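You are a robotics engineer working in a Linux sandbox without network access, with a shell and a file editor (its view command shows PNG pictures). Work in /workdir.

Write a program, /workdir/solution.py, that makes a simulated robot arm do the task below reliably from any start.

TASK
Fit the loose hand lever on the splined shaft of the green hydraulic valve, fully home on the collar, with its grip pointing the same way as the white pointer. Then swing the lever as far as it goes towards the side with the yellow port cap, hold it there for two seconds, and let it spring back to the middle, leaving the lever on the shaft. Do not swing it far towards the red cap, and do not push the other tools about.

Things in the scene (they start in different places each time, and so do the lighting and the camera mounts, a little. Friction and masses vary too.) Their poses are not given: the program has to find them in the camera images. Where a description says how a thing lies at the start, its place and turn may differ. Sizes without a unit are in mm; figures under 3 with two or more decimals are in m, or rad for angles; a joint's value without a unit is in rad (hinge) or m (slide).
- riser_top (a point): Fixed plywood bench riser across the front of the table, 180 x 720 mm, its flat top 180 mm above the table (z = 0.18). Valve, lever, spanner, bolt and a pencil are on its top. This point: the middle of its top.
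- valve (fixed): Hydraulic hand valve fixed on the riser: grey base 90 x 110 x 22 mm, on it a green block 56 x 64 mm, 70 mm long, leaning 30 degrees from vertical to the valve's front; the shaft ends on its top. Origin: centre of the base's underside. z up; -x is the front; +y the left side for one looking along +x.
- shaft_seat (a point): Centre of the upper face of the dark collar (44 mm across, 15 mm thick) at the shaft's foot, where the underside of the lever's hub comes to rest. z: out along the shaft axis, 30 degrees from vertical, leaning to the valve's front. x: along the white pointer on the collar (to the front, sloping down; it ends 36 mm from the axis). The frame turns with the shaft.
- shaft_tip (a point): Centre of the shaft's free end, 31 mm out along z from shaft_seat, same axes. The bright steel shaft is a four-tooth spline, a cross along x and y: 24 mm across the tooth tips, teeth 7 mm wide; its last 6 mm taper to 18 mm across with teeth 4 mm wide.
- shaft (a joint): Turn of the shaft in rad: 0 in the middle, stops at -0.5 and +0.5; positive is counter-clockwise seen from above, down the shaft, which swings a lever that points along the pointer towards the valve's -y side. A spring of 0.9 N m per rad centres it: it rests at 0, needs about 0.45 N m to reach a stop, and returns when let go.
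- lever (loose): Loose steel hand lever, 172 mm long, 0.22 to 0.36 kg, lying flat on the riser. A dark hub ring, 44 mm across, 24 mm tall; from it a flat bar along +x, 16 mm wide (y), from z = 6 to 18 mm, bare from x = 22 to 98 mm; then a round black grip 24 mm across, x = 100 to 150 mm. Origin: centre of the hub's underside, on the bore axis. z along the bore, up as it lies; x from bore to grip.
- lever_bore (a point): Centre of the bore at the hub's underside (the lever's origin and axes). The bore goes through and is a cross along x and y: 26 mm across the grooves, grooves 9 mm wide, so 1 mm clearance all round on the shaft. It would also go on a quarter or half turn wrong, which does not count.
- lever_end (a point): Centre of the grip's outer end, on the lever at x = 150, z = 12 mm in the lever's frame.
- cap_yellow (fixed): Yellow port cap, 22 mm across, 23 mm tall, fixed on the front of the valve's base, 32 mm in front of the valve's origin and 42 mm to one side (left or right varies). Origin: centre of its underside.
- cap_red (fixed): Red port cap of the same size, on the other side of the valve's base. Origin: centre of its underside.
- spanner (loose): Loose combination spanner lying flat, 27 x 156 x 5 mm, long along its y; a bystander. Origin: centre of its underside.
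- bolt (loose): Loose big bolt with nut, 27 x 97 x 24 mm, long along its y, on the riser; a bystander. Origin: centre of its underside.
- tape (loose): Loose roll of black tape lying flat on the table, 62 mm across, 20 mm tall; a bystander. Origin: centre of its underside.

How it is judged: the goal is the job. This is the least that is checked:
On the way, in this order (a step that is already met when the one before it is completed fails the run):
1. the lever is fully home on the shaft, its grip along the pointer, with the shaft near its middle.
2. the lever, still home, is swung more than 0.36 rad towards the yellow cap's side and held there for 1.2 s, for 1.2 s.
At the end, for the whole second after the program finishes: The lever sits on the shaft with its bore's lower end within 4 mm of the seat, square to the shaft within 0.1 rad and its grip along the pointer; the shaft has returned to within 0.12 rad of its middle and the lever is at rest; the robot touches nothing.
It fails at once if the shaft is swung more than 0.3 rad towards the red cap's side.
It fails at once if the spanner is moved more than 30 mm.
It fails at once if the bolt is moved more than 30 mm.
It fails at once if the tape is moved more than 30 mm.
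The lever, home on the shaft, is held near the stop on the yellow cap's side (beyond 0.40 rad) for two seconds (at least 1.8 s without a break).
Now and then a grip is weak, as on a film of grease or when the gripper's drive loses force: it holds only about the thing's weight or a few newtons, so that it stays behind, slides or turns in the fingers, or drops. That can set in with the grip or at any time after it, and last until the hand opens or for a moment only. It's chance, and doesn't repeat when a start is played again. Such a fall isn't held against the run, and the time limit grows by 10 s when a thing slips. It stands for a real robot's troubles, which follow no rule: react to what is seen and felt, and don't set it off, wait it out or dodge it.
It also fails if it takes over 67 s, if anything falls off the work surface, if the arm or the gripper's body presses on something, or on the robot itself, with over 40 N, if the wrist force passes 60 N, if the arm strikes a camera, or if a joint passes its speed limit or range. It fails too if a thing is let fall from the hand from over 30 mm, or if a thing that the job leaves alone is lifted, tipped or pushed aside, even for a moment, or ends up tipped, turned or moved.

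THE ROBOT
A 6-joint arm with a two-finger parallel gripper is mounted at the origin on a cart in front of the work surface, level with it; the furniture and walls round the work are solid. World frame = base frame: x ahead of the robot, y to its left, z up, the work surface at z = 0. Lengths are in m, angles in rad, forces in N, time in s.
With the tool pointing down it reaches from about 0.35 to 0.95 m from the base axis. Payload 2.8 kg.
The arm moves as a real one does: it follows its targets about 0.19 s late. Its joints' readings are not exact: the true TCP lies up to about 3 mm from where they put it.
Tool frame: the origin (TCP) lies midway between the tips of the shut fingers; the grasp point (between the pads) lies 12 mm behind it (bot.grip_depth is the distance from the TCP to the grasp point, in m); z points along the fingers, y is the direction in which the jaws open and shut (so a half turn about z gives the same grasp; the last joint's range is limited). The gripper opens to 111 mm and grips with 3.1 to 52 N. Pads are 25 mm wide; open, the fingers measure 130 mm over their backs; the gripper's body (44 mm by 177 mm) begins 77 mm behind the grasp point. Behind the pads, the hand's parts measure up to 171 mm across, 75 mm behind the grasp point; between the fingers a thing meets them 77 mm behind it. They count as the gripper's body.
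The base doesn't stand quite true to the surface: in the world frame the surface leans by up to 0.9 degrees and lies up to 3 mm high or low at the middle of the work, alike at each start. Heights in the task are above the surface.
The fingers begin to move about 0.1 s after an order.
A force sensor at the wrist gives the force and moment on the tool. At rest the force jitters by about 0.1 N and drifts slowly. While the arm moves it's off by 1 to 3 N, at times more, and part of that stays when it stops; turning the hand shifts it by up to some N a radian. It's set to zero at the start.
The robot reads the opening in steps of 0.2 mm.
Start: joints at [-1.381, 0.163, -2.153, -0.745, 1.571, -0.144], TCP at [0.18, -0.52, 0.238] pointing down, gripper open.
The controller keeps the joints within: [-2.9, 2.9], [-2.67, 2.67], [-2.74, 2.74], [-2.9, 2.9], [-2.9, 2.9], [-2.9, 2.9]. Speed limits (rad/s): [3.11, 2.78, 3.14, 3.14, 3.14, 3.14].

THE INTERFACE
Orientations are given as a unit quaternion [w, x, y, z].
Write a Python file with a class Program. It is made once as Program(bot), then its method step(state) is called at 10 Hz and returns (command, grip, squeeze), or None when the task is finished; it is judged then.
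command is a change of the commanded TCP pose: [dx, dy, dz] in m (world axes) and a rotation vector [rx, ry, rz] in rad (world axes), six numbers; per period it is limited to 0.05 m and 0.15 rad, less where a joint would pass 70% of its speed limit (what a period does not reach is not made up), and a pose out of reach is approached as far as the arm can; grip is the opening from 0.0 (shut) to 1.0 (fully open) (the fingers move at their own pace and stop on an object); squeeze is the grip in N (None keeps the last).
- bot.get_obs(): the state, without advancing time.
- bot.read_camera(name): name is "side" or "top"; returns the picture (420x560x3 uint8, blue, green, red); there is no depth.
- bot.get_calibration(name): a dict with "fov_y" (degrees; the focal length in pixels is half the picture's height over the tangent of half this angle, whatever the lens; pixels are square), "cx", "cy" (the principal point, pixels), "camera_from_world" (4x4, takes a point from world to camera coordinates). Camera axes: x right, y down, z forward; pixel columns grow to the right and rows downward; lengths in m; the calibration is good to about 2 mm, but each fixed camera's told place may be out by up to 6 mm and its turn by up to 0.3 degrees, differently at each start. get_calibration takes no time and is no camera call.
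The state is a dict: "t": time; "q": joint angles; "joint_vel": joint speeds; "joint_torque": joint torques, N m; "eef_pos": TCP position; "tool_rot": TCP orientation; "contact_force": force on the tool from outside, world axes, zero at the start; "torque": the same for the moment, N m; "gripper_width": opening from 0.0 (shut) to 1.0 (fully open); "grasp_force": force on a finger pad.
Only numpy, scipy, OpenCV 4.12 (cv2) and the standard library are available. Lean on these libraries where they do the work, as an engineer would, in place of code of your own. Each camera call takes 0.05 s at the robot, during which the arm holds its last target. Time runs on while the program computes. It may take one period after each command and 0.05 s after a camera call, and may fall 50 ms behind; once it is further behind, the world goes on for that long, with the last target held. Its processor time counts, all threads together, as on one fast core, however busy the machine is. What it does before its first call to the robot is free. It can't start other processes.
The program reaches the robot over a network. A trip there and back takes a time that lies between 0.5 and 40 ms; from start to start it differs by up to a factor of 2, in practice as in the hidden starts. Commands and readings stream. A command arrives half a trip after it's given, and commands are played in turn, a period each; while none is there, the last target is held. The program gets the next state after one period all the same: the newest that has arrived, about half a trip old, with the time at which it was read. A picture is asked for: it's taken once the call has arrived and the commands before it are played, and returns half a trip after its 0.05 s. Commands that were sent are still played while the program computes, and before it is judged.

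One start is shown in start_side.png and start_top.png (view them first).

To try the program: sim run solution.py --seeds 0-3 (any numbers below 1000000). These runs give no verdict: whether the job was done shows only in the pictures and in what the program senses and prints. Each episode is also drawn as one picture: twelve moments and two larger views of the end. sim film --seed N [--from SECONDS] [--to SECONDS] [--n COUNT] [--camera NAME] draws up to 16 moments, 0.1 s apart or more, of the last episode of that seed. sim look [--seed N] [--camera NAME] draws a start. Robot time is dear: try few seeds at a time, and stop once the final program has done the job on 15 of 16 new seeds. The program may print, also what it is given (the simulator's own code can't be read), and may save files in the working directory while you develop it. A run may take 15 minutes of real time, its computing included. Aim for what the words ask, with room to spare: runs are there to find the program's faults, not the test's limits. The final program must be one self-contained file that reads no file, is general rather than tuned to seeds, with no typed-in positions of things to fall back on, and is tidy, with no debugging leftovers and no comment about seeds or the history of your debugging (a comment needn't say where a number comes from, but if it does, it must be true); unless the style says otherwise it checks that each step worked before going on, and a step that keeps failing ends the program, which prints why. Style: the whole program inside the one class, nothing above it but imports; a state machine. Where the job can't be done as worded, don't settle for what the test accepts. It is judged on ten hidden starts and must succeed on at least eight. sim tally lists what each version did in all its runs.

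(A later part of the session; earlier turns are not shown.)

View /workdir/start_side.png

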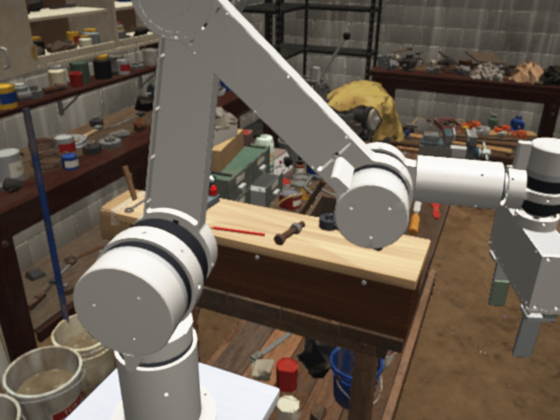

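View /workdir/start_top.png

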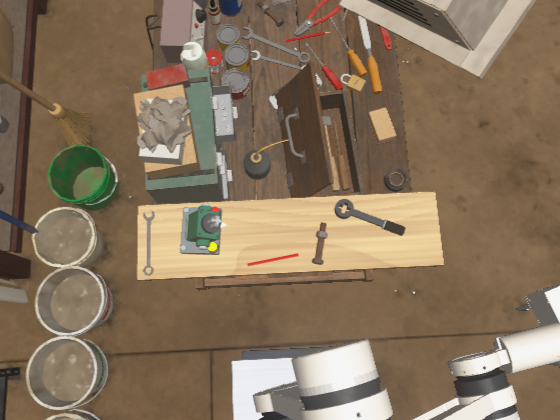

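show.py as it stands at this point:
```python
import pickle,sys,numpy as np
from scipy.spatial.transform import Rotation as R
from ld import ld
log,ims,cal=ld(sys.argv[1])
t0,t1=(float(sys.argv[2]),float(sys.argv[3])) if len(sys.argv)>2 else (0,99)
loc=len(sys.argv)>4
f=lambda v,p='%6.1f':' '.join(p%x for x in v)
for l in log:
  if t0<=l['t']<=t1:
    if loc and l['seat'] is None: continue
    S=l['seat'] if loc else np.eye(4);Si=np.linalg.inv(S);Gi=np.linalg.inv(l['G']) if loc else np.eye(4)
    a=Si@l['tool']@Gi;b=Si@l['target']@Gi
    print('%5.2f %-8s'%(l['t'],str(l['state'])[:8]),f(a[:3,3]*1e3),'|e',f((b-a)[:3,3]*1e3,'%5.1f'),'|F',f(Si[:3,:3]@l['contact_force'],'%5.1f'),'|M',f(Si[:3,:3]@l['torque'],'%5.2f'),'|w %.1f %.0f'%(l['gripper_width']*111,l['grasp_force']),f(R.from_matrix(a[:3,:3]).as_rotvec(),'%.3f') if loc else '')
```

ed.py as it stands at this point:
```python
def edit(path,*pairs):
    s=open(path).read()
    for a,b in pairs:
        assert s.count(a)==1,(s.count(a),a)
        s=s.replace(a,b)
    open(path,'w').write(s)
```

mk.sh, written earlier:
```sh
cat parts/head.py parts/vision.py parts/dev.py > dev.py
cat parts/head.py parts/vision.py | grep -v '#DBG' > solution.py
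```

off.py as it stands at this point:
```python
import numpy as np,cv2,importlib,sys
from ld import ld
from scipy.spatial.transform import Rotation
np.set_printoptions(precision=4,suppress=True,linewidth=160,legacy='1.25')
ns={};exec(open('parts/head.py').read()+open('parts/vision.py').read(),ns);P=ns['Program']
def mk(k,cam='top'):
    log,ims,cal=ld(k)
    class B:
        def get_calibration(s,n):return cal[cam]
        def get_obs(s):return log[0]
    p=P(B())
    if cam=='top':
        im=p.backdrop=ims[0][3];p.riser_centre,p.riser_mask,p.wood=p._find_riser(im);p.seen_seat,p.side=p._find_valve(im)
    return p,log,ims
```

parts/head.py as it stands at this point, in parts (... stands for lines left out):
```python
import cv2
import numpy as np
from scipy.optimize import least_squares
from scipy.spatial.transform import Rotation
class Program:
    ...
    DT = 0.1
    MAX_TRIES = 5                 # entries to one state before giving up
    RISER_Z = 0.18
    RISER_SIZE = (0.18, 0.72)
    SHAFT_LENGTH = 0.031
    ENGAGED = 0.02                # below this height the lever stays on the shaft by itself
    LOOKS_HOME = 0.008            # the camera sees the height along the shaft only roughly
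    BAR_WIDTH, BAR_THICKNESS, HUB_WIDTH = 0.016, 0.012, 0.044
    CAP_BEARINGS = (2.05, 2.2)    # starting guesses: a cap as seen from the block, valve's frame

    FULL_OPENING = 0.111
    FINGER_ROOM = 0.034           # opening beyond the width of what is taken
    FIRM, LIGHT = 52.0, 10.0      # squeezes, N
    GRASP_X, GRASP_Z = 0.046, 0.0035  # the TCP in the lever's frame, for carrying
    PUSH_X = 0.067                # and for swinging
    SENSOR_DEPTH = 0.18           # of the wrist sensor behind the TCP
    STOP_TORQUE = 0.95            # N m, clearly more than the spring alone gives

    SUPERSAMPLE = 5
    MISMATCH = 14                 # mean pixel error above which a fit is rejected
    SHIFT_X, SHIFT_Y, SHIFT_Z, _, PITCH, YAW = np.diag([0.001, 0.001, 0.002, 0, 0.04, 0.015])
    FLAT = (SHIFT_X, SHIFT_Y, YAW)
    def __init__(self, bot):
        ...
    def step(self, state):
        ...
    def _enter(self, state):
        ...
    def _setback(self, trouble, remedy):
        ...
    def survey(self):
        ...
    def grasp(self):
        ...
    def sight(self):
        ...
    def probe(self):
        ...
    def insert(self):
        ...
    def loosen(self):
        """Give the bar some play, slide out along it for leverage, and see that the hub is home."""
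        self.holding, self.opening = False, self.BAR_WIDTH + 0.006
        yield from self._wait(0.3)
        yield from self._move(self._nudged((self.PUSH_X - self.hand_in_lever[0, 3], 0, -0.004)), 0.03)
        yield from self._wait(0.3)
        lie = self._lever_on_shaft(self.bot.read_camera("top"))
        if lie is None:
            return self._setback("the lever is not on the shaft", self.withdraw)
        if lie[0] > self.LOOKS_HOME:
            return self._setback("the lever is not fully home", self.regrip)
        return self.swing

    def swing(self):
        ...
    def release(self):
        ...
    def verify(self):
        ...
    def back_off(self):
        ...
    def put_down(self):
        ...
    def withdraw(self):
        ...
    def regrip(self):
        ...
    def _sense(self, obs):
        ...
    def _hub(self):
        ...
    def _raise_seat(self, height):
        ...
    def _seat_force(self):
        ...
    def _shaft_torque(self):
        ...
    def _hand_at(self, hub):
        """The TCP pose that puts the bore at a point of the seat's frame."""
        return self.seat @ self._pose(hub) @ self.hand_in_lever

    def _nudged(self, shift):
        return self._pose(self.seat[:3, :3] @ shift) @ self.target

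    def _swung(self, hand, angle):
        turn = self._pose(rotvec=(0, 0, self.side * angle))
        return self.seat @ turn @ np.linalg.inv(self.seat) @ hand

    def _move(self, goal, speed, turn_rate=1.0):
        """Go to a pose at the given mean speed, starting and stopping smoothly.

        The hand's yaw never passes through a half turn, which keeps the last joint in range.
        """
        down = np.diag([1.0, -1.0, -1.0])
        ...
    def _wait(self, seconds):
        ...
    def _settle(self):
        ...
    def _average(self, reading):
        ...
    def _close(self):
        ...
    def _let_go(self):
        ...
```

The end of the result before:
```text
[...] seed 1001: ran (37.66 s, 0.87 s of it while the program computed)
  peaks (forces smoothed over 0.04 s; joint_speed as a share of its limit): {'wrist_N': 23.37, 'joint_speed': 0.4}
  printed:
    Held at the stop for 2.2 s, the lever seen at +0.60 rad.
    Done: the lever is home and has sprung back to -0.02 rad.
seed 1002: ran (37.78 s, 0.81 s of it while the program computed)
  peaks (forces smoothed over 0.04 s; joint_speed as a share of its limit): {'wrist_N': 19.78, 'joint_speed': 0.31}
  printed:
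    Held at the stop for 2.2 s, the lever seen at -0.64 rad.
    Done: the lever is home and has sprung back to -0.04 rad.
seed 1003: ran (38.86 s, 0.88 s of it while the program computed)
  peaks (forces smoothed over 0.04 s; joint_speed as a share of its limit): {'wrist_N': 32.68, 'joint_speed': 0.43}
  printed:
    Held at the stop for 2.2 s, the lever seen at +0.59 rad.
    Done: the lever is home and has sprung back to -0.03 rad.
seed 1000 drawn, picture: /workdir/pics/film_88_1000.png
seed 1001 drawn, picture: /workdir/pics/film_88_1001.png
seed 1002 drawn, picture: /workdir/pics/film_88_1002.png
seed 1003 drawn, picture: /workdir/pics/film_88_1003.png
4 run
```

```bash
cd /workdir; cat > parts/side.py <<'E'


_Dev = Program
class Program(_Dev):
    def probe(s):
        s.bot.read_camera('side')
        return (yield from super().probe())
    def insert(s):
        s.bot.read_camera('side')
        return (yield from super().insert())
    def loosen(s):
        s.bot.read_camera('side')
        return (yield from super().loosen())
    def swing(s):
        s.bot.read_camera('side')
        return (yield from super().swing())
    def release(s):
        s.bot.read_camera('side')
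        return (yield from super().release())
E
cat dev.py parts/side.py > sd.py; sim run sd.py --seeds 10-11 | grep -e key -e Done -e ran
cat > o9.py <<'E'
from off import *
import io,contextlib
rows=[]
for k in sys.argv[1:]:
  pt,log,ims=mk(k);p,_,_=mk(k,'side');S=[i for i in ims if i[0]=='side'];o=[]
  seat=log[-1]['seat']
  ref=[i for i in S if i[2]=='insert'][-1]
  E=ref[4]@np.linalg.inv(ref[5])
  T=E
  for _ in range(2): T,e,_c=p._fit(ref[3],p._lever_model,T,(p.SHIFT_X,p.SHIFT_Z/2),(5,3,2,1),focus=(p._apply(T,(.12,0,.012)),0,17))
  bias=T[:3,3]-E[:3,3];print(k,'bias',bias,round(e,1))
  for i in S[S.index(ref) if 0 else 1:]:
    if i[2]=='insert':G=T
    else:
      G=p._pose(bias)@seat@p._pose(rotvec=(0,0,pt.side*.6 if i[2]=='release' else 0))
      if i[2] is None:
        with contextlib.redirect_stdout(io.StringIO()): y=pt._lever_on_shaft([j for j in ims if j[2]=='verify'][-1][3])[1]
        G=G@p._pose(rotvec=(0,0,y+.025))
      fr=np.array([0,0,.022*.01,0,.01,0]);best=[]
      for g in(0,5,10):
        H=G@p._pose(fr[:3]*g,fr[3:]*g)
        best.append(p._fit(i[3],p._lever_model,H,(fr,),(3,2,1,1),focus=(p._apply(H,(.12,0,.012)),0,19)))
      H,e,_=min(best,key=lambda b:b[1]);print('  ',i[2],'pitch %.3f'%Rotation.from_matrix((np.linalg.inv(G)@H)[:3,:3]).as_rotvec()[1],round(e,1));G=H
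    c=np.round(p._project(p._apply(seat,(.06,0,0))));im=cv2.resize(cv2.getRectSubPix(i[3],(83,83),tuple(c)),None,fx=4,fy=4,interpolation=cv2.INTER_CUBIC)
    for q in p._project(p._apply(G,[(0,0,.024),(.1,0,.012),(.15,0,.012)])): cv2.circle(im,tuple(((q-c+41.5)*4).astype(int)),2,(0,255,255),-1)
    o.append(im)
  rows.append(np.hstack(o[-5:]))
cv2.imwrite('z.png',np.vstack(rows))
E
python3 o9.py 102674 639489
```

View /workdir/z.png

```text
seed 10: ran (36.09 s, 1.02 s of it while the program computed)
    key 102674
    Done: the lever is home and has sprung back to +0.02 rad.
seed 11: ran (37.58 s, 0.96 s of it while the program computed)
    key 639489
    Done: the lever is home and has sprung back to -0.06 rad.
102674 bias [ 0.0016  0.0077 -0.0053] 4.5
   loosen pitch -0.024 4.9
   swing pitch 0.072 5.0
   release pitch 0.054 5.0
   None pitch 0.113 5.7
639489 bias [0.0006 0.0021 0.0021] 5.8
   loosen pitch 0.004 6.5
   swing pitch 0.102 9.1
   release pitch 0.118 5.2
   None pitch 0.096 8.5
```

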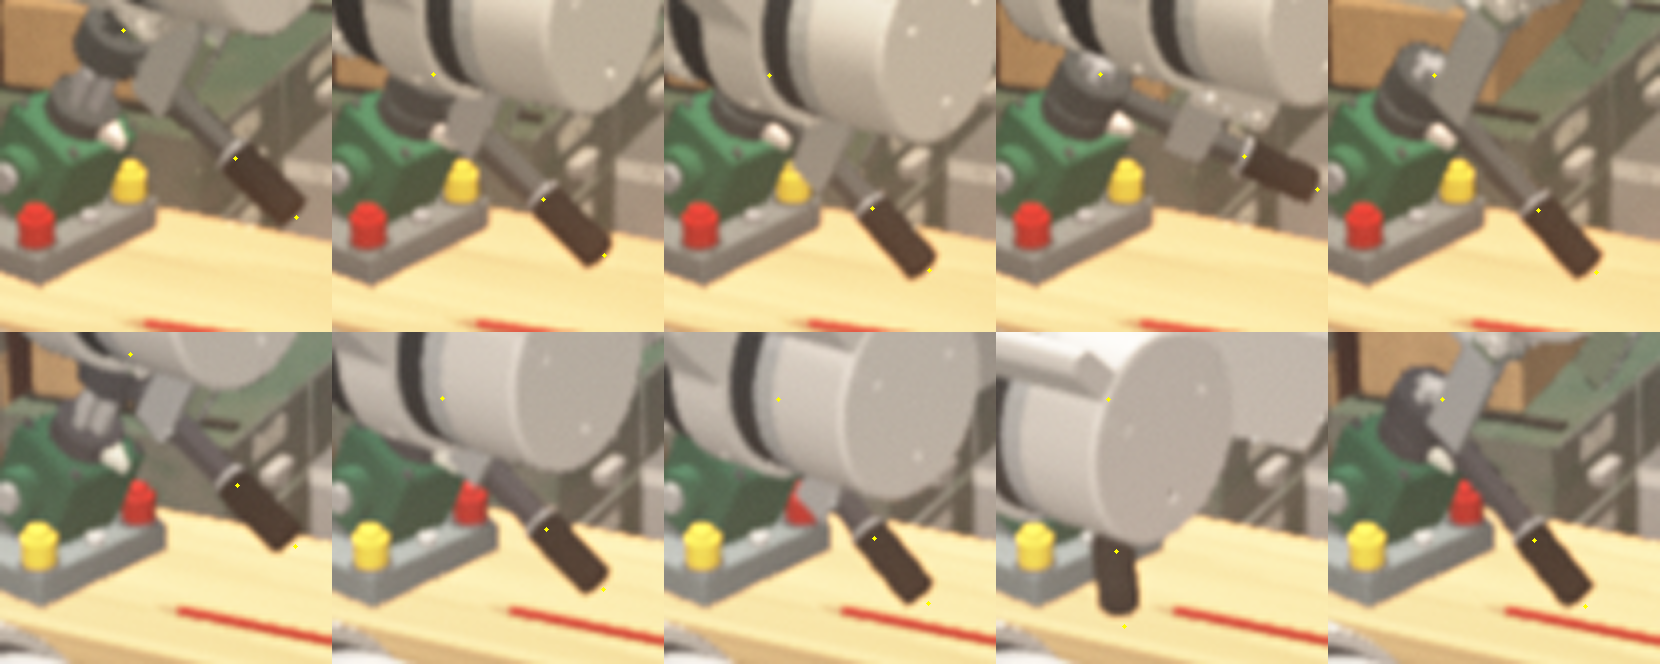

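```bash
cd /workdir; cat > parts/x1.py <<'E'


_Dev = Program
class Program(_Dev):
    def snap(s,tag):
        s._name=lambda:tag
        s.bot.read_camera('side');s.bot.read_camera('top');del s._name
    def view(s,tag):
        yield from s._move(s._hand_at((0.01,0,.06)),.08)
        yield from s._move(s._hand_at((0.10,0,.18)),.2)
        yield from s._settle(); s.snap(tag)
        yield from s._wait(2); s.snap(tag+'+2')
    def loosen(s):
        for _ in range(25):
            f=s._seat_force()-s.free_force-(-5,0,5)
            yield s._nudged(np.clip(f*(5e-5,5e-5,2e-5),-3e-4,3e-4))
        s.snap('held')
        s.holding=False;s.opening=.06
        yield from s._wait(.6);s.snap('open')
        yield from s.view('A')
        yield from s._move(s._hand_at((0.01,0,.06)),.2)
        yield from s._move(s._hand_at((0,0,0)),.06)
        yield from s._settle()
        return (yield from super().loosen())
    def verify(s):
        yield from s.view('B')
E
cat dev.py parts/x1.py > sd.py; sim run sd.py --seeds 10 | grep -v lie; python3 show.py 102674 21.3 25 l | awk 'NR%2==0'
cat > o10.py <<'E'
from off import *
from scipy.optimize import least_squares
import io,contextlib
rows=[]
for k in sys.argv[1:]:
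  pt,log,ims=mk(k);ps,_,_=mk(k,'side');o=[]
  pairs=[(a,b) for a,b in zip(ims,ims[1:]) if a[0]=='side' and b[0]=='top']
  V=pt.seen_seat@np.linalg.inv(pt.seat_in_valve)
  V,e,_=ps._fit(pairs[-1][0][3],ps._valve_model,V,(ps.SHIFT_X,ps.SHIFT_Z/2),(6,4,3,2,1));Ss=V@pt.seat_in_valve
  for a,b in pairs:
    c=np.round(ps._project(ps._apply(Ss,(.06,0,0))));im=cv2.resize(cv2.getRectSubPix(a[3],(83,83),tuple(c)),None,fx=5,fy=5,interpolation=cv2.INTER_CUBIC)
    for q in ps._project(ps._apply(Ss,[(0,0,.031),(.1,0,.012),(.15,0,.012)])): cv2.circle(im,tuple(((q-c+41.5)*5).astype(int)),2,(0,255,255),-1)
    cv2.putText(im,str(a[2]),(5,25),0,.8,(255,255,0),2);o.append(im)
    if a[2][0] not in 'AB':continue
    L=lambda x:pt._pose((0,0,x[0]*.001),(0,x[1]*.01,x[2]*.01));best=[]
    for g in (0,5,10):
      x=np.array([g*.2,g,0.])
      for sc in(3,2,1,1):
        f1=pt._comparer(b[3],pt._lever_model,pt.seen_seat@L(x),backdrop=pt.backdrop);f2=ps._comparer(a[3],ps._lever_model,Ss@L(x),backdrop=next((i[3] for i in ims if i[0]=='side' and i[2]=='bare'),None))
        f=lambda x:np.r_[f1(pt.seen_seat@L(x))[0],2*f2(Ss@L(x))[0]]
        r=least_squares(f,x,lambda x:np.stack([f(x+d)-f(x-d) for d in np.eye(3)*sc],1)/2/sc,loss='soft_l1',f_scale=30,max_nfev=12);x=r.x
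      best.append((abs(r.fun).mean(),x))
    print(k,a[2],'z mm, pitch, yaw (0.01 rad):',[(round(e,1),x.round(1)) for e,x in best])
  rows+=o
rows+=[rows[0]*0]*(-len(rows)%4)
cv2.imwrite('z.png',np.vstack([np.hstack(rows[i:i+4]) for i in range(0,len(rows),4)]))
E
python3 o10.py 102674
```

View /workdir/z.png

```text
seed 10: ran (49.35 s, 0.82 s of it while the program computed)
  peaks (forces smoothed over 0.04 s; joint_speed as a share of its limit): {'wrist_N': 20.82, 'joint_speed': 0.28}
  printed:
    key 102674
    survey [0.4353 0.0024] [0.4429 0.1738 0.284 ] 1.0 [  0.4245   5.3234   0.4166  -0.1544 -67.6307]
    place 0.046
    sight 7.7 [-0.0016 -0.0008  0.    ] -0.002 4.5
    probe 12.5 3.5
    insert 21.5 [-0.3624  1.3364 -0.2278] [ 2.7834 -3.096  15.536 ]
    swing 39.6 0.592 1.07
    Held at the stop for 2.2 s, the lever seen at +0.60 rad.
    end 47.8
seed 10 drawn, picture: /workdir/pics/film_91_10.png
1 run
21.47 loosen     -0.4    1.3   -0.2 |e   0.9  -1.7  -1.8 |F   4.0  -3.4  13.1 |M -0.72 -0.73  0.12 |w 15.7 52 0.004 -0.001 0.002
21.67 loosen     -0.3    1.3   -0.2 |e   1.5  -1.9  -1.4 |F   3.5  -2.3  13.3 |M -0.47 -0.66  0.09 |w 15.7 52 0.004 -0.001 0.002
21.87 loosen     -0.3    1.3   -0.3 |e   2.1  -2.0  -0.9 |F   3.2  -1.6  14.0 |M -0.31 -0.59  0.07 |w 15.7 52 0.004 -0.001 0.001
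22.07 loosen     -0.3    1.2   -0.3 |e   2.7  -2.0  -0.4 |F   3.2  -0.4  13.9 |M -0.12 -0.53  0.03 |w 15.7 52 0.004 -0.001 0.003
22.27 loosen     -0.3    1.1   -0.3 |e   3.3  -1.8   0.0 |F   3.1   1.2  13.7 |M  0.17 -0.51 -0.04 |w 15.7 52 0.004 -0.001 0.004
22.47 loosen     -0.3    1.1   -0.3 |e   3.9  -1.5   0.4 |F   2.8   2.1  13.2 |M  0.39 -0.49 -0.07 |w 15.7 52 0.004 -0.001 0.006
22.67 loosen     -0.3    0.8   -0.4 |e   4.4  -0.9   1.1 |F   2.0   2.6  18.4 |M  0.50 -0.23 -0.09 |w 15.7 52 0.003 -0.001 0.008
22.87 loosen      0.4    0.5   -0.3 |e   3.9  -0.6   1.6 |F  -1.1   0.5  14.3 |M  0.16  0.36 -0.02 |w 15.7 52 0.002 -0.001 0.008
23.07 loosen      1.1    0.2   -0.3 |e   3.5  -0.1   2.0 |F  -1.4   0.8  12.8 |M  0.17  0.28 -0.02 |w 15.7 52 0.001 -0.001 0.007
23.27 loosen      1.4   -0.0   -0.2 |e   3.1   0.3   2.1 |F  -5.5   2.3   9.8 |M  0.51  1.06 -0.12 |w 15.7 52 -0.000 -0.001 0.007
23.47 loosen      1.4   -0.3   -0.1 |e   2.9   0.9   2.4 |F  -6.5   3.0   9.5 |M  0.65  1.16 -0.17 |w 15.7 52 -0.001 -0.000 0.006
23.67 loosen      1.4   -0.4   -0.2 |e   2.6   1.4   2.7 |F  -6.7   3.4  10.9 |M  0.74  1.25 -0.17 |w 15.7 52 -0.001 -0.000 0.006
23.87 loosen      1.5   -0.5   -0.2 |e   2.2   1.9   3.1 |F  -7.7   4.3  12.6 |M  0.92  1.46 -0.20 |w 15.7 52 -0.002 0.000 0.006
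24.23 loosen      1.4   -0.5   -0.2 |e   2.2   1.9   3.2 |F  -6.2   1.3  12.8 |M  0.30  1.16 -0.07 |w 15.7 52 -0.003 0.000 0.005
24.43 loosen      3.0   -1.9   -1.7 |e   0.6   3.3   4.6 |F  -0.2  -0.0   0.3 |M  0.02 -0.34 -0.01 |w 32.1 0 -0.010 -0.001 0.001
24.62 loosen      3.5    0.2    1.7 |e   0.1   1.2   1.3 |F  -0.8   0.3   0.5 |M  0.02 -0.33  0.02 |w 56.2 0 -0.004 -0.001 0.000
24.98 loosen      3.8    1.4    3.4 |e   1.1  -0.3  10.7 |F  -0.2  -0.1   0.1 |M  0.00 -0.35 -0.01 |w 59.9 0 -0.001 -0.002 -0.000
102674 A z mm, pitch, yaw (0.01 rad): [(15.5, array([ 1.3, 12.4,  1. ])), (15.6, array([ 0.8, 12. ,  1.4])), (15.4, array([-0.4, 10.3,  0.8]))]
102674 A+2 z mm, pitch, yaw (0.01 rad): [(15.4, array([ 2.1, 13.4,  1.1])), (15.7, array([ 0.4, 12. ,  1.5])), (15.8, array([ 1.5, 12.1,  1.1]))]
102674 B z mm, pitch, yaw (0.01 rad): [(15.7, array([ 3. , 13.4,  2.9])), (15.7, array([ 2.7, 13.5,  3.2])), (15.5, array([ 2.4, 12.8,  2.8]))]
102674 B+2 z mm, pitch, yaw (0.01 rad): [(15.7, array([ 2.6, 13.4,  3.1])), (15.7, array([ 3.4, 13.2,  2.6])), (15.8, array([ 2.5, 12.5,  2.3]))]
```

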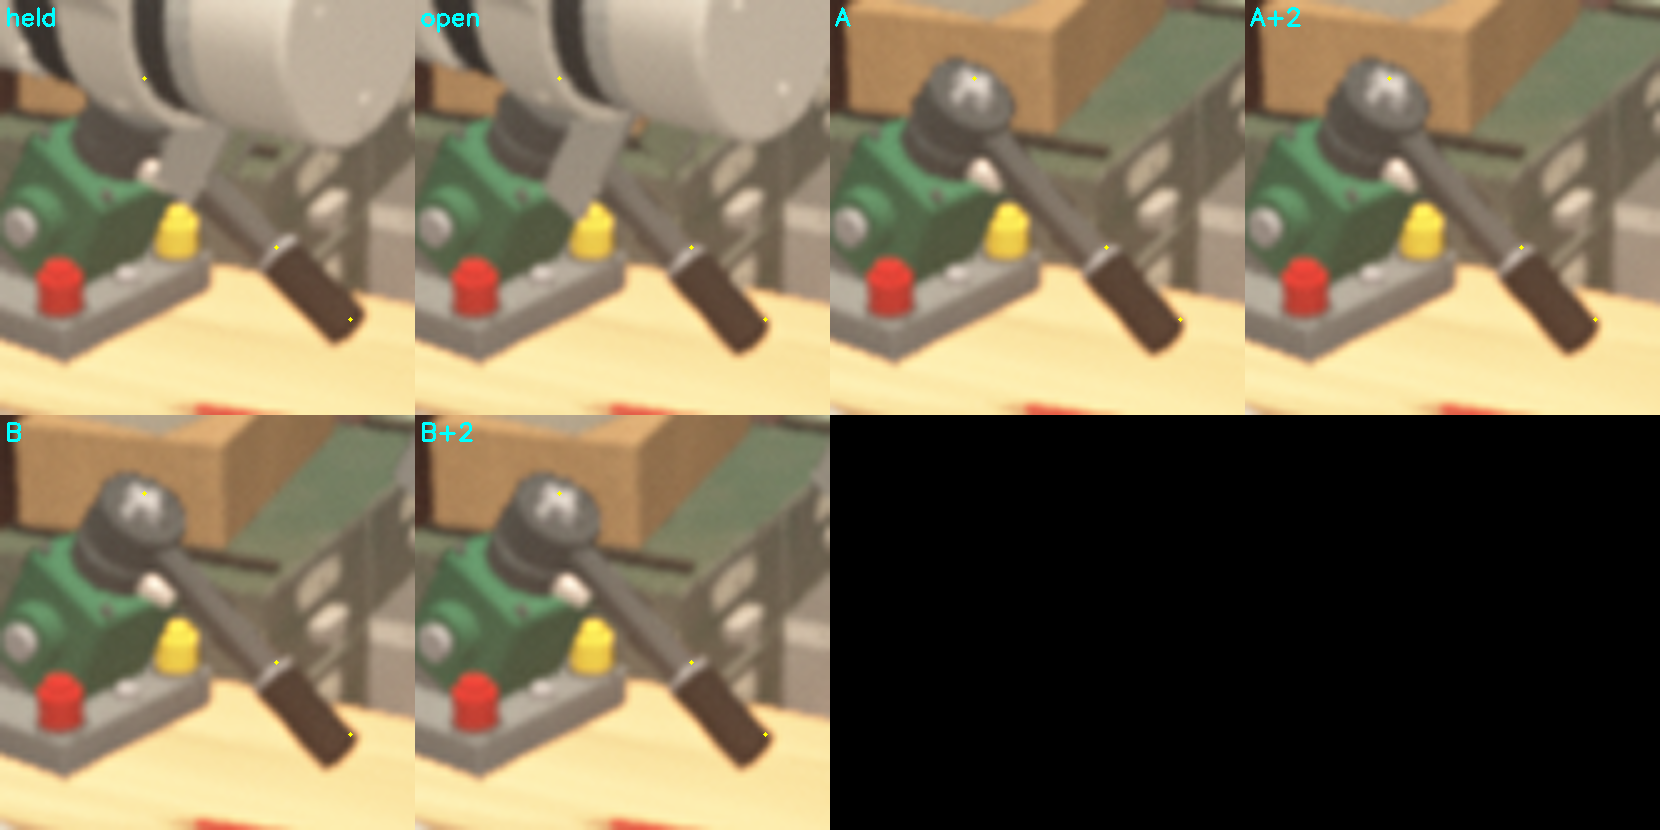

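```bash
cd /workdir; cp logs/102674.pkl logs/D.pkl; cat > o11.py <<'E'
from off import *
from scipy.optimize import least_squares
pt,log,ims=mk('D');ps,_,_=mk('D','side')
g=lambda n,t:[i for i in ims if i[0]==n and i[2]==t][0]
h=g('side','held');H=h[4]@np.linalg.inv(h[5]);c=ps._project(ps._apply(H,(.125,0,.012)))
def cen(im):
    r=cv2.resize(cv2.getRectSubPix(im,(41,41),tuple(np.round(c))),None,fx=8,fy=8,interpolation=cv2.INTER_CUBIC)[...,1]
    o=[]
    for d in (10,14,18):
        m=cv2.morphologyEx((r<np.percentile(r,3)+d).astype(np.uint8),cv2.MORPH_OPEN,cv2.getStructuringElement(2,(25,25)));o.append(ps._largest_blob(m)/8)
    return np.array(o)
for t in('open','A','B'):
    d=(cen(g('side',t)[3])-cen(h[3]))
    f=lambda th:ps._project(ps._apply(H@ps._pose((-.023*th,0,.021*th),(0,th,0)),(.125,0,.012)))-c
    print(t,d.mean(0),'predicted at .087',f(.087),'pitch',[round(least_squares(lambda x:f(x[0])-e,[.05]).x[0],3) for e in d])
E
python3 o11.py
python3 - <<'E'
from ed import edit
edit('parts/head.py',
("""    def _swung(self, hand, angle):
        turn = self._pose(rotvec=(0, 0, self.side * angle))
""",'''    def _swung(self, hand, angle):
        """The hand turned about the shaft; it rises on the way, to carry the lever square."""
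        rise = np.interp(angle, (0.1, 0.45), (0, self.DROOP))
        turn = self._pose((0, 0, rise), (0, 0, self.side * angle))
'''),
("""        yield from self._move(self._nudged((self.PUSH_X - self.hand_in_lever[0, 3], 0, -0.004)), 0.03)
""","""        slide = (self.PUSH_X - self.hand_in_lever[0, 3], 0, -self.DROOP)
        yield from self._move(self._nudged(slide), 0.03)
"""),
("    SENSOR_DEPTH =","    DROOP = 0.004                 # of the bar at PUSH_X, from the spline's clearance\n    SENSOR_DEPTH ="))
E
sh mk.sh; for k in 639489 102674; do python3 show.py $k 20 45 l | grep swing | tail -1; done; cat dev.py parts/side.py > sd.py; sim run sd.py --seeds 10-11 | grep -v drawn;  python3 o9.py 102674 639489; for k in 639489 102674; do python3 show.py $k 20 45 l | grep swing | awk 'NR%7==0'; done
```

```text
open [-1.9307  1.8935] predicted at .087 [-1.9341  2.1768] pitch [0.08, 0.081, 0.081]
A [-1.932   1.8963] predicted at .087 [-1.9341  2.1768] pitch [0.08, 0.081, 0.081]
B [-1.4458  1.5581] predicted at .087 [-1.9341  2.1768] pitch [0.063, 0.064, 0.064]
31.32 swing      19.2  -11.9   -3.2 |e  -2.8  -2.3  -3.0 |F  16.2   6.3   4.5 |M  1.30 -3.59 -0.12 |w 22.1 7 0.009 -0.003 -0.700
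39.47 swing      17.2   13.2   -3.7 |e   0.3  -1.5  -0.3 |F   7.7 -13.3  11.6 |M -2.67 -1.84 -0.01 |w 22.1 7 -0.001 -0.002 0.597
seed 10: ran (36.08 s, 0.91 s of it while the program computed)
  peaks (forces smoothed over 0.04 s; joint_speed as a share of its limit): {'wrist_N': 17.15, 'joint_speed': 0.26}
  printed:
    key 102674
    survey [0.4353 0.0024] [0.4429 0.1738 0.284 ] 1.0 [  0.4245   5.3234   0.4166  -0.1544 -67.6307]
    place 0.046
    sight 7.9 [-0.0015 -0.0009  0.    ] -0.012 4.5
    probe 12.8 3.2
    insert 22.0 [-0.231   1.2989 -0.1814] [ 3.2432 -2.9075 15.1565]
    lie 4.2 0.014 2.9 0.47
    swing 30.4 0.62 1.07
    lie 2.3 0.605 4.1 0.47
    Held at the stop for 2.2 s, the lever seen at +0.61 rad.
    lie 4.5 0.015 3.1 0.47
    Done: the lever is home and has sprung back to +0.02 rad.
    end 34.6
seed 11: ran (37.19 s, 0.88 s of it while the program computed)
  peaks (forces smoothed over 0.04 s; joint_speed as a share of its limit): {'wrist_N': 17.23, 'joint_speed': 0.35}
  printed:
    key 639489
    survey [ 0.4279 -0.0011] [0.41   0.1715 0.284 ] -1.0 [  0.4469   4.9721   0.3883  -0.1943 -92.4786]
    place 0.046
    sight 7.8 [-0.0003 -0.0067 -0.    ] 0.002 4.3
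    probe 13.5 0.9
    insert 22.5 [-0.5773  1.3972 -0.2287] [ 1.664  -1.5861 14.0987]
    lie 3.2 -0.014 3.4 0.32
    swing 31.3 0.663 1.05
    lie 0.1 -0.622 3.8 0.35
    Held at the stop for 2.2 s, the lever seen at -0.62 rad.
    lie 1.9 -0.059 3.7 0.31
    Done: the lever is home and has sprung back to -0.06 rad.
    end 35.7
2 run
102674 bias [ 0.0018  0.0087 -0.0064] 4.8
   loosen pitch -0.021 5.7
   swing pitch 0.058 5.4
   release pitch -0.013 5.0
   None pitch 0.096 5.7
639489 bias [0.0004 0.0017 0.003 ] 5.9
   loosen pitch 0.005 6.6
   swing pitch 0.100 8.9
   release pitch 0.088 5.3
   None pitch 0.090 8.5
24.74 swing      21.3   -0.2   -6.0 |e  -0.2  -0.7  -0.4 |F   0.4  -0.9   0.5 |M  0.00 -0.34 -0.00 |w 22.1 0 -0.001 -0.001 -0.004
25.44 swing      21.2   -1.4   -4.6 |e  -0.6  -3.1  -0.6 |F   0.1   0.1   0.3 |M  0.20 -0.19  0.02 |w 22.1 0 0.003 -0.001 -0.117
26.14 swing      21.7   -4.4   -1.1 |e  -2.5  -4.4  -1.6 |F  -0.8   2.5   0.7 |M  0.52 -0.22  0.04 |w 22.1 1 0.006 -0.000 -0.330
26.84 swing      19.8   -9.1   -1.2 |e  -1.4  -1.4  -1.2 |F   6.6   2.2   2.0 |M  0.48 -1.63  0.02 |w 22.1 2 0.001 -0.001 -0.486
27.54 swing      19.2  -10.2   -1.2 |e  -1.5  -1.3  -1.1 |F   7.7   2.5   2.1 |M  0.52 -1.77  0.01 |w 22.1 3 0.001 -0.001 -0.544
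28.24 swing      18.6  -11.1   -1.2 |e  -1.5  -1.4  -1.2 |F   8.3   2.2   3.2 |M  0.50 -1.95  0.01 |w 22.1 3 0.001 -0.001 -0.600
28.94 swing      18.0  -12.0   -1.2 |e  -1.6  -1.4  -1.2 |F   8.7   3.0   3.0 |M  0.52 -2.04  0.03 |w 22.1 3 0.001 -0.001 -0.656
29.64 swing      18.0  -11.9   -0.6 |e  -1.7  -1.6  -1.8 |F  12.5  11.1   0.2 |M  2.22 -2.77  0.15 |w 22.1 8 0.005 -0.003 -0.692
30.34 swing      17.6  -12.6   -0.6 |e  -1.0  -0.6  -1.8 |F  14.8   7.5   0.4 |M  1.57 -3.19  0.09 |w 22.1 7 0.005 -0.004 -0.672
31.04 swing      17.5  -12.8   -0.7 |e  -0.9  -0.4  -1.7 |F  14.2   7.5   0.4 |M  1.43 -3.14  0.06 |w 22.1 7 0.005 -0.004 -0.667
24.25 swing      21.8   -0.3   -5.7 |e  -0.2   0.8  -0.5 |F  -0.1  -0.1   0.3 |M -0.01 -0.35  0.01 |w 22.1 0 -0.000 -0.002 0.006
24.95 swing      21.9    2.1   -5.6 |e  -0.8   2.1   0.7 |F   1.4  -1.7   0.5 |M -0.22 -0.58  0.03 |w 22.1 1 -0.001 -0.001 0.118
25.65 swing      21.6    7.9   -1.9 |e  -1.8   0.6  -0.7 |F  -1.7  -3.9  -0.9 |M -0.74 -0.02 -0.04 |w 22.1 2 0.003 -0.001 0.325
26.35 swing      20.2   10.0   -1.7 |e  -1.3   0.3  -0.5 |F   6.8  -3.2  -1.0 |M -0.57 -1.54  0.03 |w 22.1 3 -0.001 -0.002 0.482
27.05 swing      19.6   11.0   -1.7 |e  -1.3   0.3  -0.5 |F   6.3  -3.7  -0.5 |M -0.67 -1.51 -0.01 |w 22.1 3 -0.001 -0.002 0.540
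27.75 swing      19.0   12.0   -1.8 |e  -1.3   0.3  -0.5 |F   6.0  -4.1  -0.3 |M -0.80 -1.49  0.00 |w 22.1 3 -0.001 -0.002 0.596
28.45 swing      18.8   12.0   -2.6 |e  -1.6   0.8   0.3 |F   7.2 -14.0   4.4 |M -2.78 -1.77 -0.13 |w 22.1 8 -0.003 -0.002 0.646
29.15 swing      18.6   12.4   -2.6 |e  -1.1   0.1   0.4 |F   8.2 -12.7   4.6 |M -2.50 -2.01 -0.09 |w 22.1 8 -0.004 -0.002 0.636
29.85 swing      18.4   12.8   -2.7 |e  -0.8  -0.5   0.4 |F   9.8 -10.9   4.5 |M -2.15 -2.25 -0.05 |w 22.1 7 -0.004 -0.003 0.625
```

```bash
cd /workdir; sh mk.sh; md5sum solution.py; sim run solution.py --seeds 2000-2007 | tee fin1.txt | grep -v -e drawn -e printed
```

```text
a5ed2aeca90f6ff6325b25da936cc790  solution.py
seed 2000: ran (38.02 s, 0.83 s of it while the program computed)
  peaks (forces smoothed over 0.04 s; joint_speed as a share of its limit): {'wrist_N': 25.97, 'joint_speed': 0.38}
    Held at the stop for 2.2 s, the lever seen at -0.63 rad.
    Done: the lever is home and has sprung back to -0.04 rad.
seed 2001: ran (38.28 s, 0.87 s of it while the program computed)
  peaks (forces smoothed over 0.04 s; joint_speed as a share of its limit): {'wrist_N': 33.64, 'joint_speed': 0.39}
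    Held at the stop for 2.2 s, the lever seen at +0.62 rad.
    Done: the lever is home and has sprung back to -0.03 rad.
seed 2002: ran (34.34 s, 0.95 s of it while the program computed)
  peaks (forces smoothed over 0.04 s; joint_speed as a share of its limit): {'wrist_N': 19.79, 'joint_speed': 0.43}
    Held at the stop for 2.2 s, the lever seen at +0.60 rad.
    Done: the lever is home and has sprung back to +0.01 rad.
seed 2003: ran (37.88 s, 1.27 s of it while the program computed)
  peaks (forces smoothed over 0.04 s; joint_speed as a share of its limit): {'wrist_N': 17.05, 'joint_speed': 0.33}
    Held at the stop for 2.2 s, the lever seen at -0.64 rad.
    Done: the lever is home and has sprung back to -0.06 rad.
seed 2004: ran (35.09 s, 0.72 s of it while the program computed)
  peaks (forces smoothed over 0.04 s; joint_speed as a share of its limit): {'wrist_N': 18.07, 'joint_speed': 0.31}
    Held at the stop for 2.2 s, the lever seen at +0.60 rad.
    Done: the lever is home and has sprung back to -0.01 rad.
seed 2005: ran (40.91 s, 1.43 s of it while the program computed)
  peaks (forces smoothed over 0.04 s; joint_speed as a share of its limit): {'wrist_N': 23.79, 'joint_speed': 0.41}
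    23.1 s, insert: the hub did not stop at the collar's depth.
    Held at the stop for 2.2 s, the lever seen at -0.63 rad.
    Done: the lever is home and has sprung back to -0.06 rad.
seed 2006: ran (36.83 s, 0.72 s of it while the program computed)
  peaks (forces smoothed over 0.04 s; joint_speed as a share of its limit): {'wrist_N': 17.88, 'joint_speed': 0.25}
    Held at the stop for 2.2 s, the lever seen at -0.65 rad.
    Done: the lever is home and has sprung back to -0.04 rad.
seed 2007: ran (41.32 s, 1.07 s of it while the program computed)
  peaks (forces smoothed over 0.04 s; joint_speed as a share of its limit): {'wrist_N': 16.59, 'joint_speed': 0.44}
    22.7 s, insert: the hub did not stop at the collar's depth.
    Held at the stop for 2.2 s, the lever seen at -0.63 rad.
    Done: the lever is home and has sprung back to -0.07 rad.
8 run
```

```bash
cd /workdir; sim run solution.py --seeds 2008-2015 | tee fin2.txt | grep -v -e drawn -e printed
python3 - <<'E'
import cv2,numpy as np,re
F=re.findall(r'/workdir/pics/\S+png',open('fin1.txt').read()+open('fin2.txt').read());o=[]
for f in F:
    im=cv2.imread(f);a=im[675+170:675+340,110:500].copy();b=im[675+120:675+290,600+130:600+300]
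    cv2.putText(a,f[-8:-4],(3,15),0,.5,(255,255,0),1);o.append(np.hstack([a,b]))
o+=[o[0]*0]*(-len(o)%3)
cv2.imwrite('z.png',np.vstack([np.hstack(o[i:i+3]) for i in range(0,len(o),3)]))
E
```

View /workdir/z.png

```text
seed 2008: ran (38.78 s, 0.88 s of it while the program computed)
  peaks (forces smoothed over 0.04 s; joint_speed as a share of its limit): {'wrist_N': 16.13, 'joint_speed': 0.42}
    Held at the stop for 2.2 s, the lever seen at +0.61 rad.
    Done: the lever is home and has sprung back to +0.02 rad.
seed 2009: ran (34.99 s, 1.02 s of it while the program computed)
  peaks (forces smoothed over 0.04 s; joint_speed as a share of its limit): {'wrist_N': 17.17, 'joint_speed': 0.38}
    Held at the stop for 2.2 s, the lever seen at +0.60 rad.
    Done: the lever is home and has sprung back to +0.01 rad.
seed 2010: ran (37.48 s, 0.86 s of it while the program computed)
  peaks (forces smoothed over 0.04 s; joint_speed as a share of its limit): {'wrist_N': 25.06, 'joint_speed': 0.35}
    Held at the stop for 2.2 s, the lever seen at -0.64 rad.
    Done: the lever is home and has sprung back to -0.02 rad.
seed 2011: ran (38.04 s, 0.91 s of it while the program computed)
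  peaks (forces smoothed over 0.04 s; joint_speed as a share of its limit): {'wrist_N': 16.78, 'joint_speed': 0.41}
    Held at the stop for 2.2 s, the lever seen at -0.62 rad.
    Done: the lever is home and has sprung back to -0.05 rad.
seed 2012: ran (36.82 s, 1.0 s of it while the program computed)
  peaks (forces smoothed over 0.04 s; joint_speed as a share of its limit): {'wrist_N': 16.39, 'joint_speed': 0.35}
    Held at the stop for 2.2 s, the lever seen at +0.62 rad.
    Done: the lever is home and has sprung back to +0.01 rad.
seed 2013: ran (40.0 s, 0.88 s of it while the program computed)
  peaks (forces smoothed over 0.04 s; joint_speed as a share of its limit): {'wrist_N': 16.15, 'joint_speed': 0.44}
    Held at the stop for 2.2 s, the lever seen at +0.61 rad.
    Done: the lever is home and has sprung back to -0.00 rad.
seed 2014: ran (37.28 s, 0.68 s of it while the program computed)
  peaks (forces smoothed over 0.04 s; joint_speed as a share of its limit): {'wrist_N': 16.34, 'joint_speed': 0.23}
    Held at the stop for 2.2 s, the lever seen at -0.64 rad.
    Done: the lever is home and has sprung back to -0.03 rad.
seed 2015: ran (44.44 s, 1.07 s of it while the program computed)
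  peaks (forces smoothed over 0.04 s; joint_speed as a share of its limit): {'wrist_N': 18.75, 'joint_speed': 0.36}
    5.1 s, grasp: the lever fell from the hand.
    Held at the stop for 2.2 s, the lever seen at -0.64 rad.
    Done: the lever is home and has sprung back to -0.07 rad.
8 run
```

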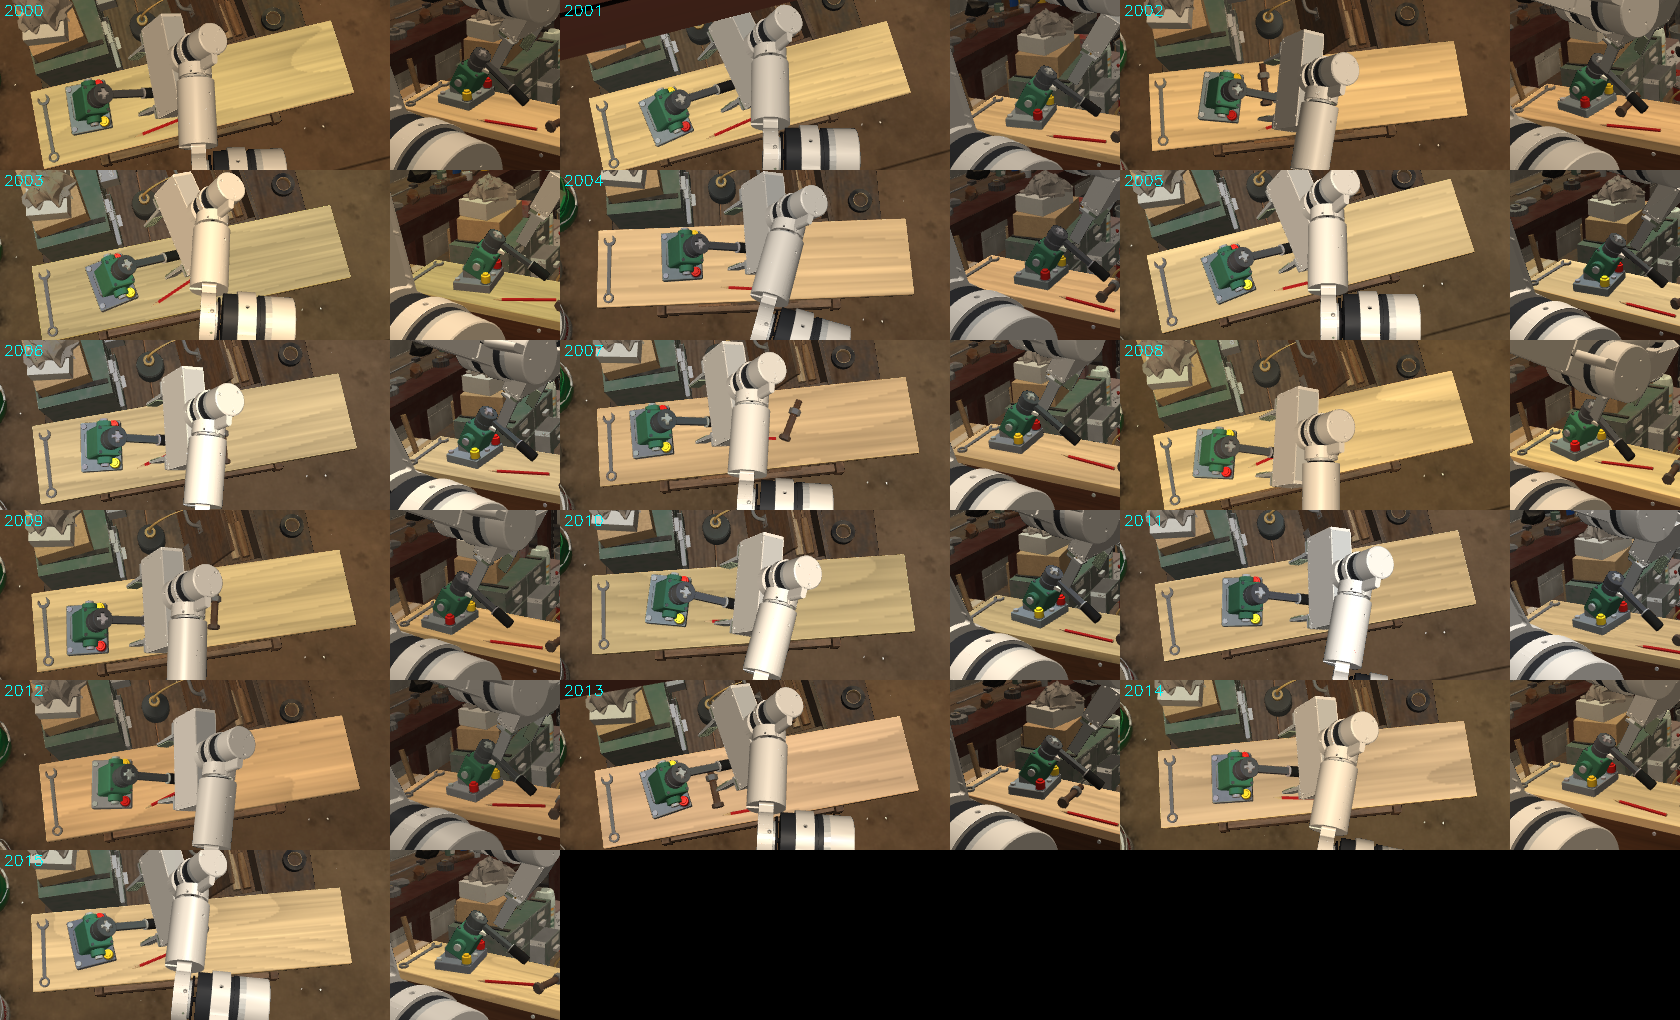

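```bash
cd /workdir; sim film --seed 2002 --from 0 --to 34.3 --n 2 --camera top | tee f.txt; python3 -c "
import cv2,re
im=cv2.imread(re.search(r'/workdir\S+png',open('f.txt').read())[0]);cv2.imwrite('z.png',cv2.resize(im,None,fx=1600/im.shape[1],fy=1600/im.shape[1],interpolation=cv2.INTER_CUBIC))"; md5sum solution.py; grep -c -i 'dbg\|seed\|open(' solution.py; grep -n '^[a-zA-Z]' solution.py; sim tally | tail -5
```

View /workdir/z.png

```text
picture: /workdir/pics/part_2_2002.png
a5ed2aeca90f6ff6325b25da936cc790  solution.py
0
1:import cv2
2:import numpy as np
3:from scipy.optimize import least_squares
4:from scipy.spatial.transform import Rotation
7:class Program:
version 14, solution.py: 4 runs, on seeds 1000-1003; peak wrist force 33 N, highest fall 0 mm, largest shift of a thing to be left alone 0 mm
version 15, sd.py: 2 runs, on seeds 10-11; peak wrist force 21 N, highest fall 0 mm, largest shift of a thing to be left alone 0 mm
version 16, sd.py: 1 runs, on seeds 10; peak wrist force 21 N, highest fall 0 mm, largest shift of a thing to be left alone 0 mm
version 17, sd.py: 2 runs, on seeds 10-11; peak wrist force 17 N, highest fall 0 mm, largest shift of a thing to be left alone 0 mm
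version 18, solution.py as it stands: 16 runs, on seeds 2000-2015; peak wrist force 34 N, highest fall 1 mm, largest shift of a thing to be left alone 0 mm
```

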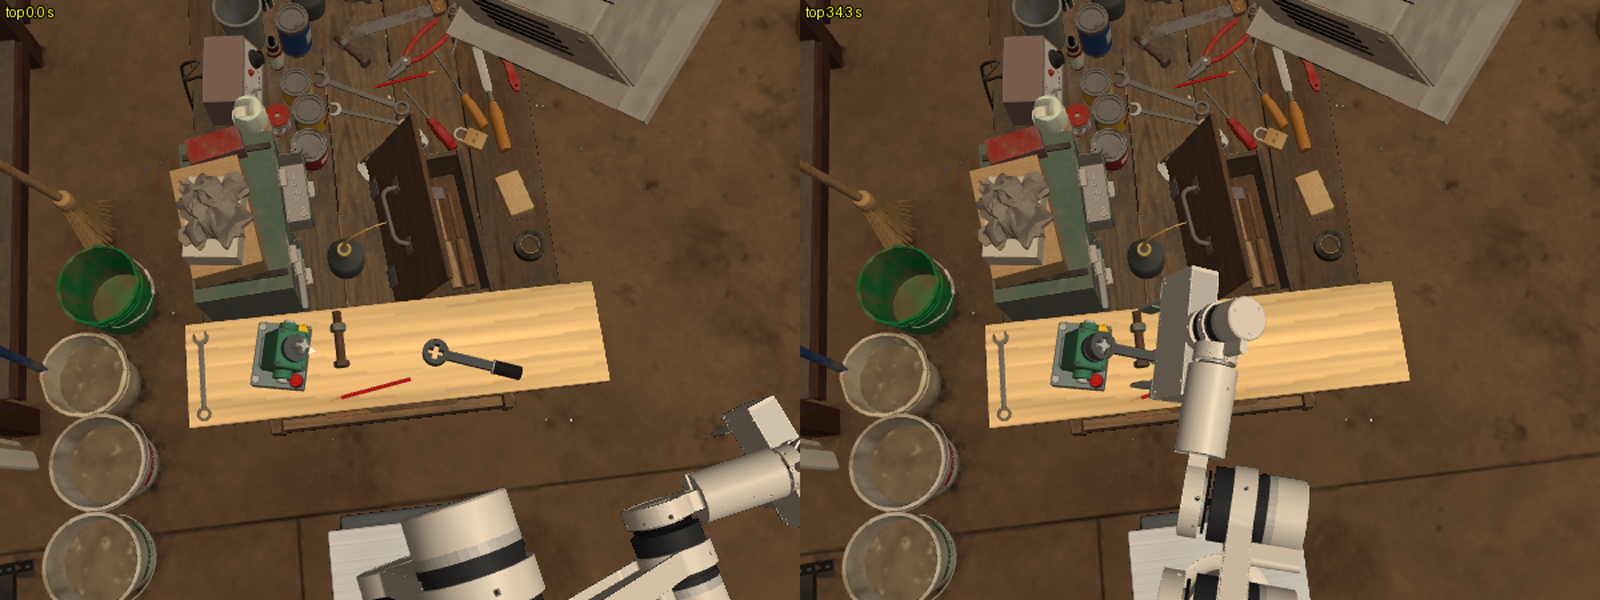

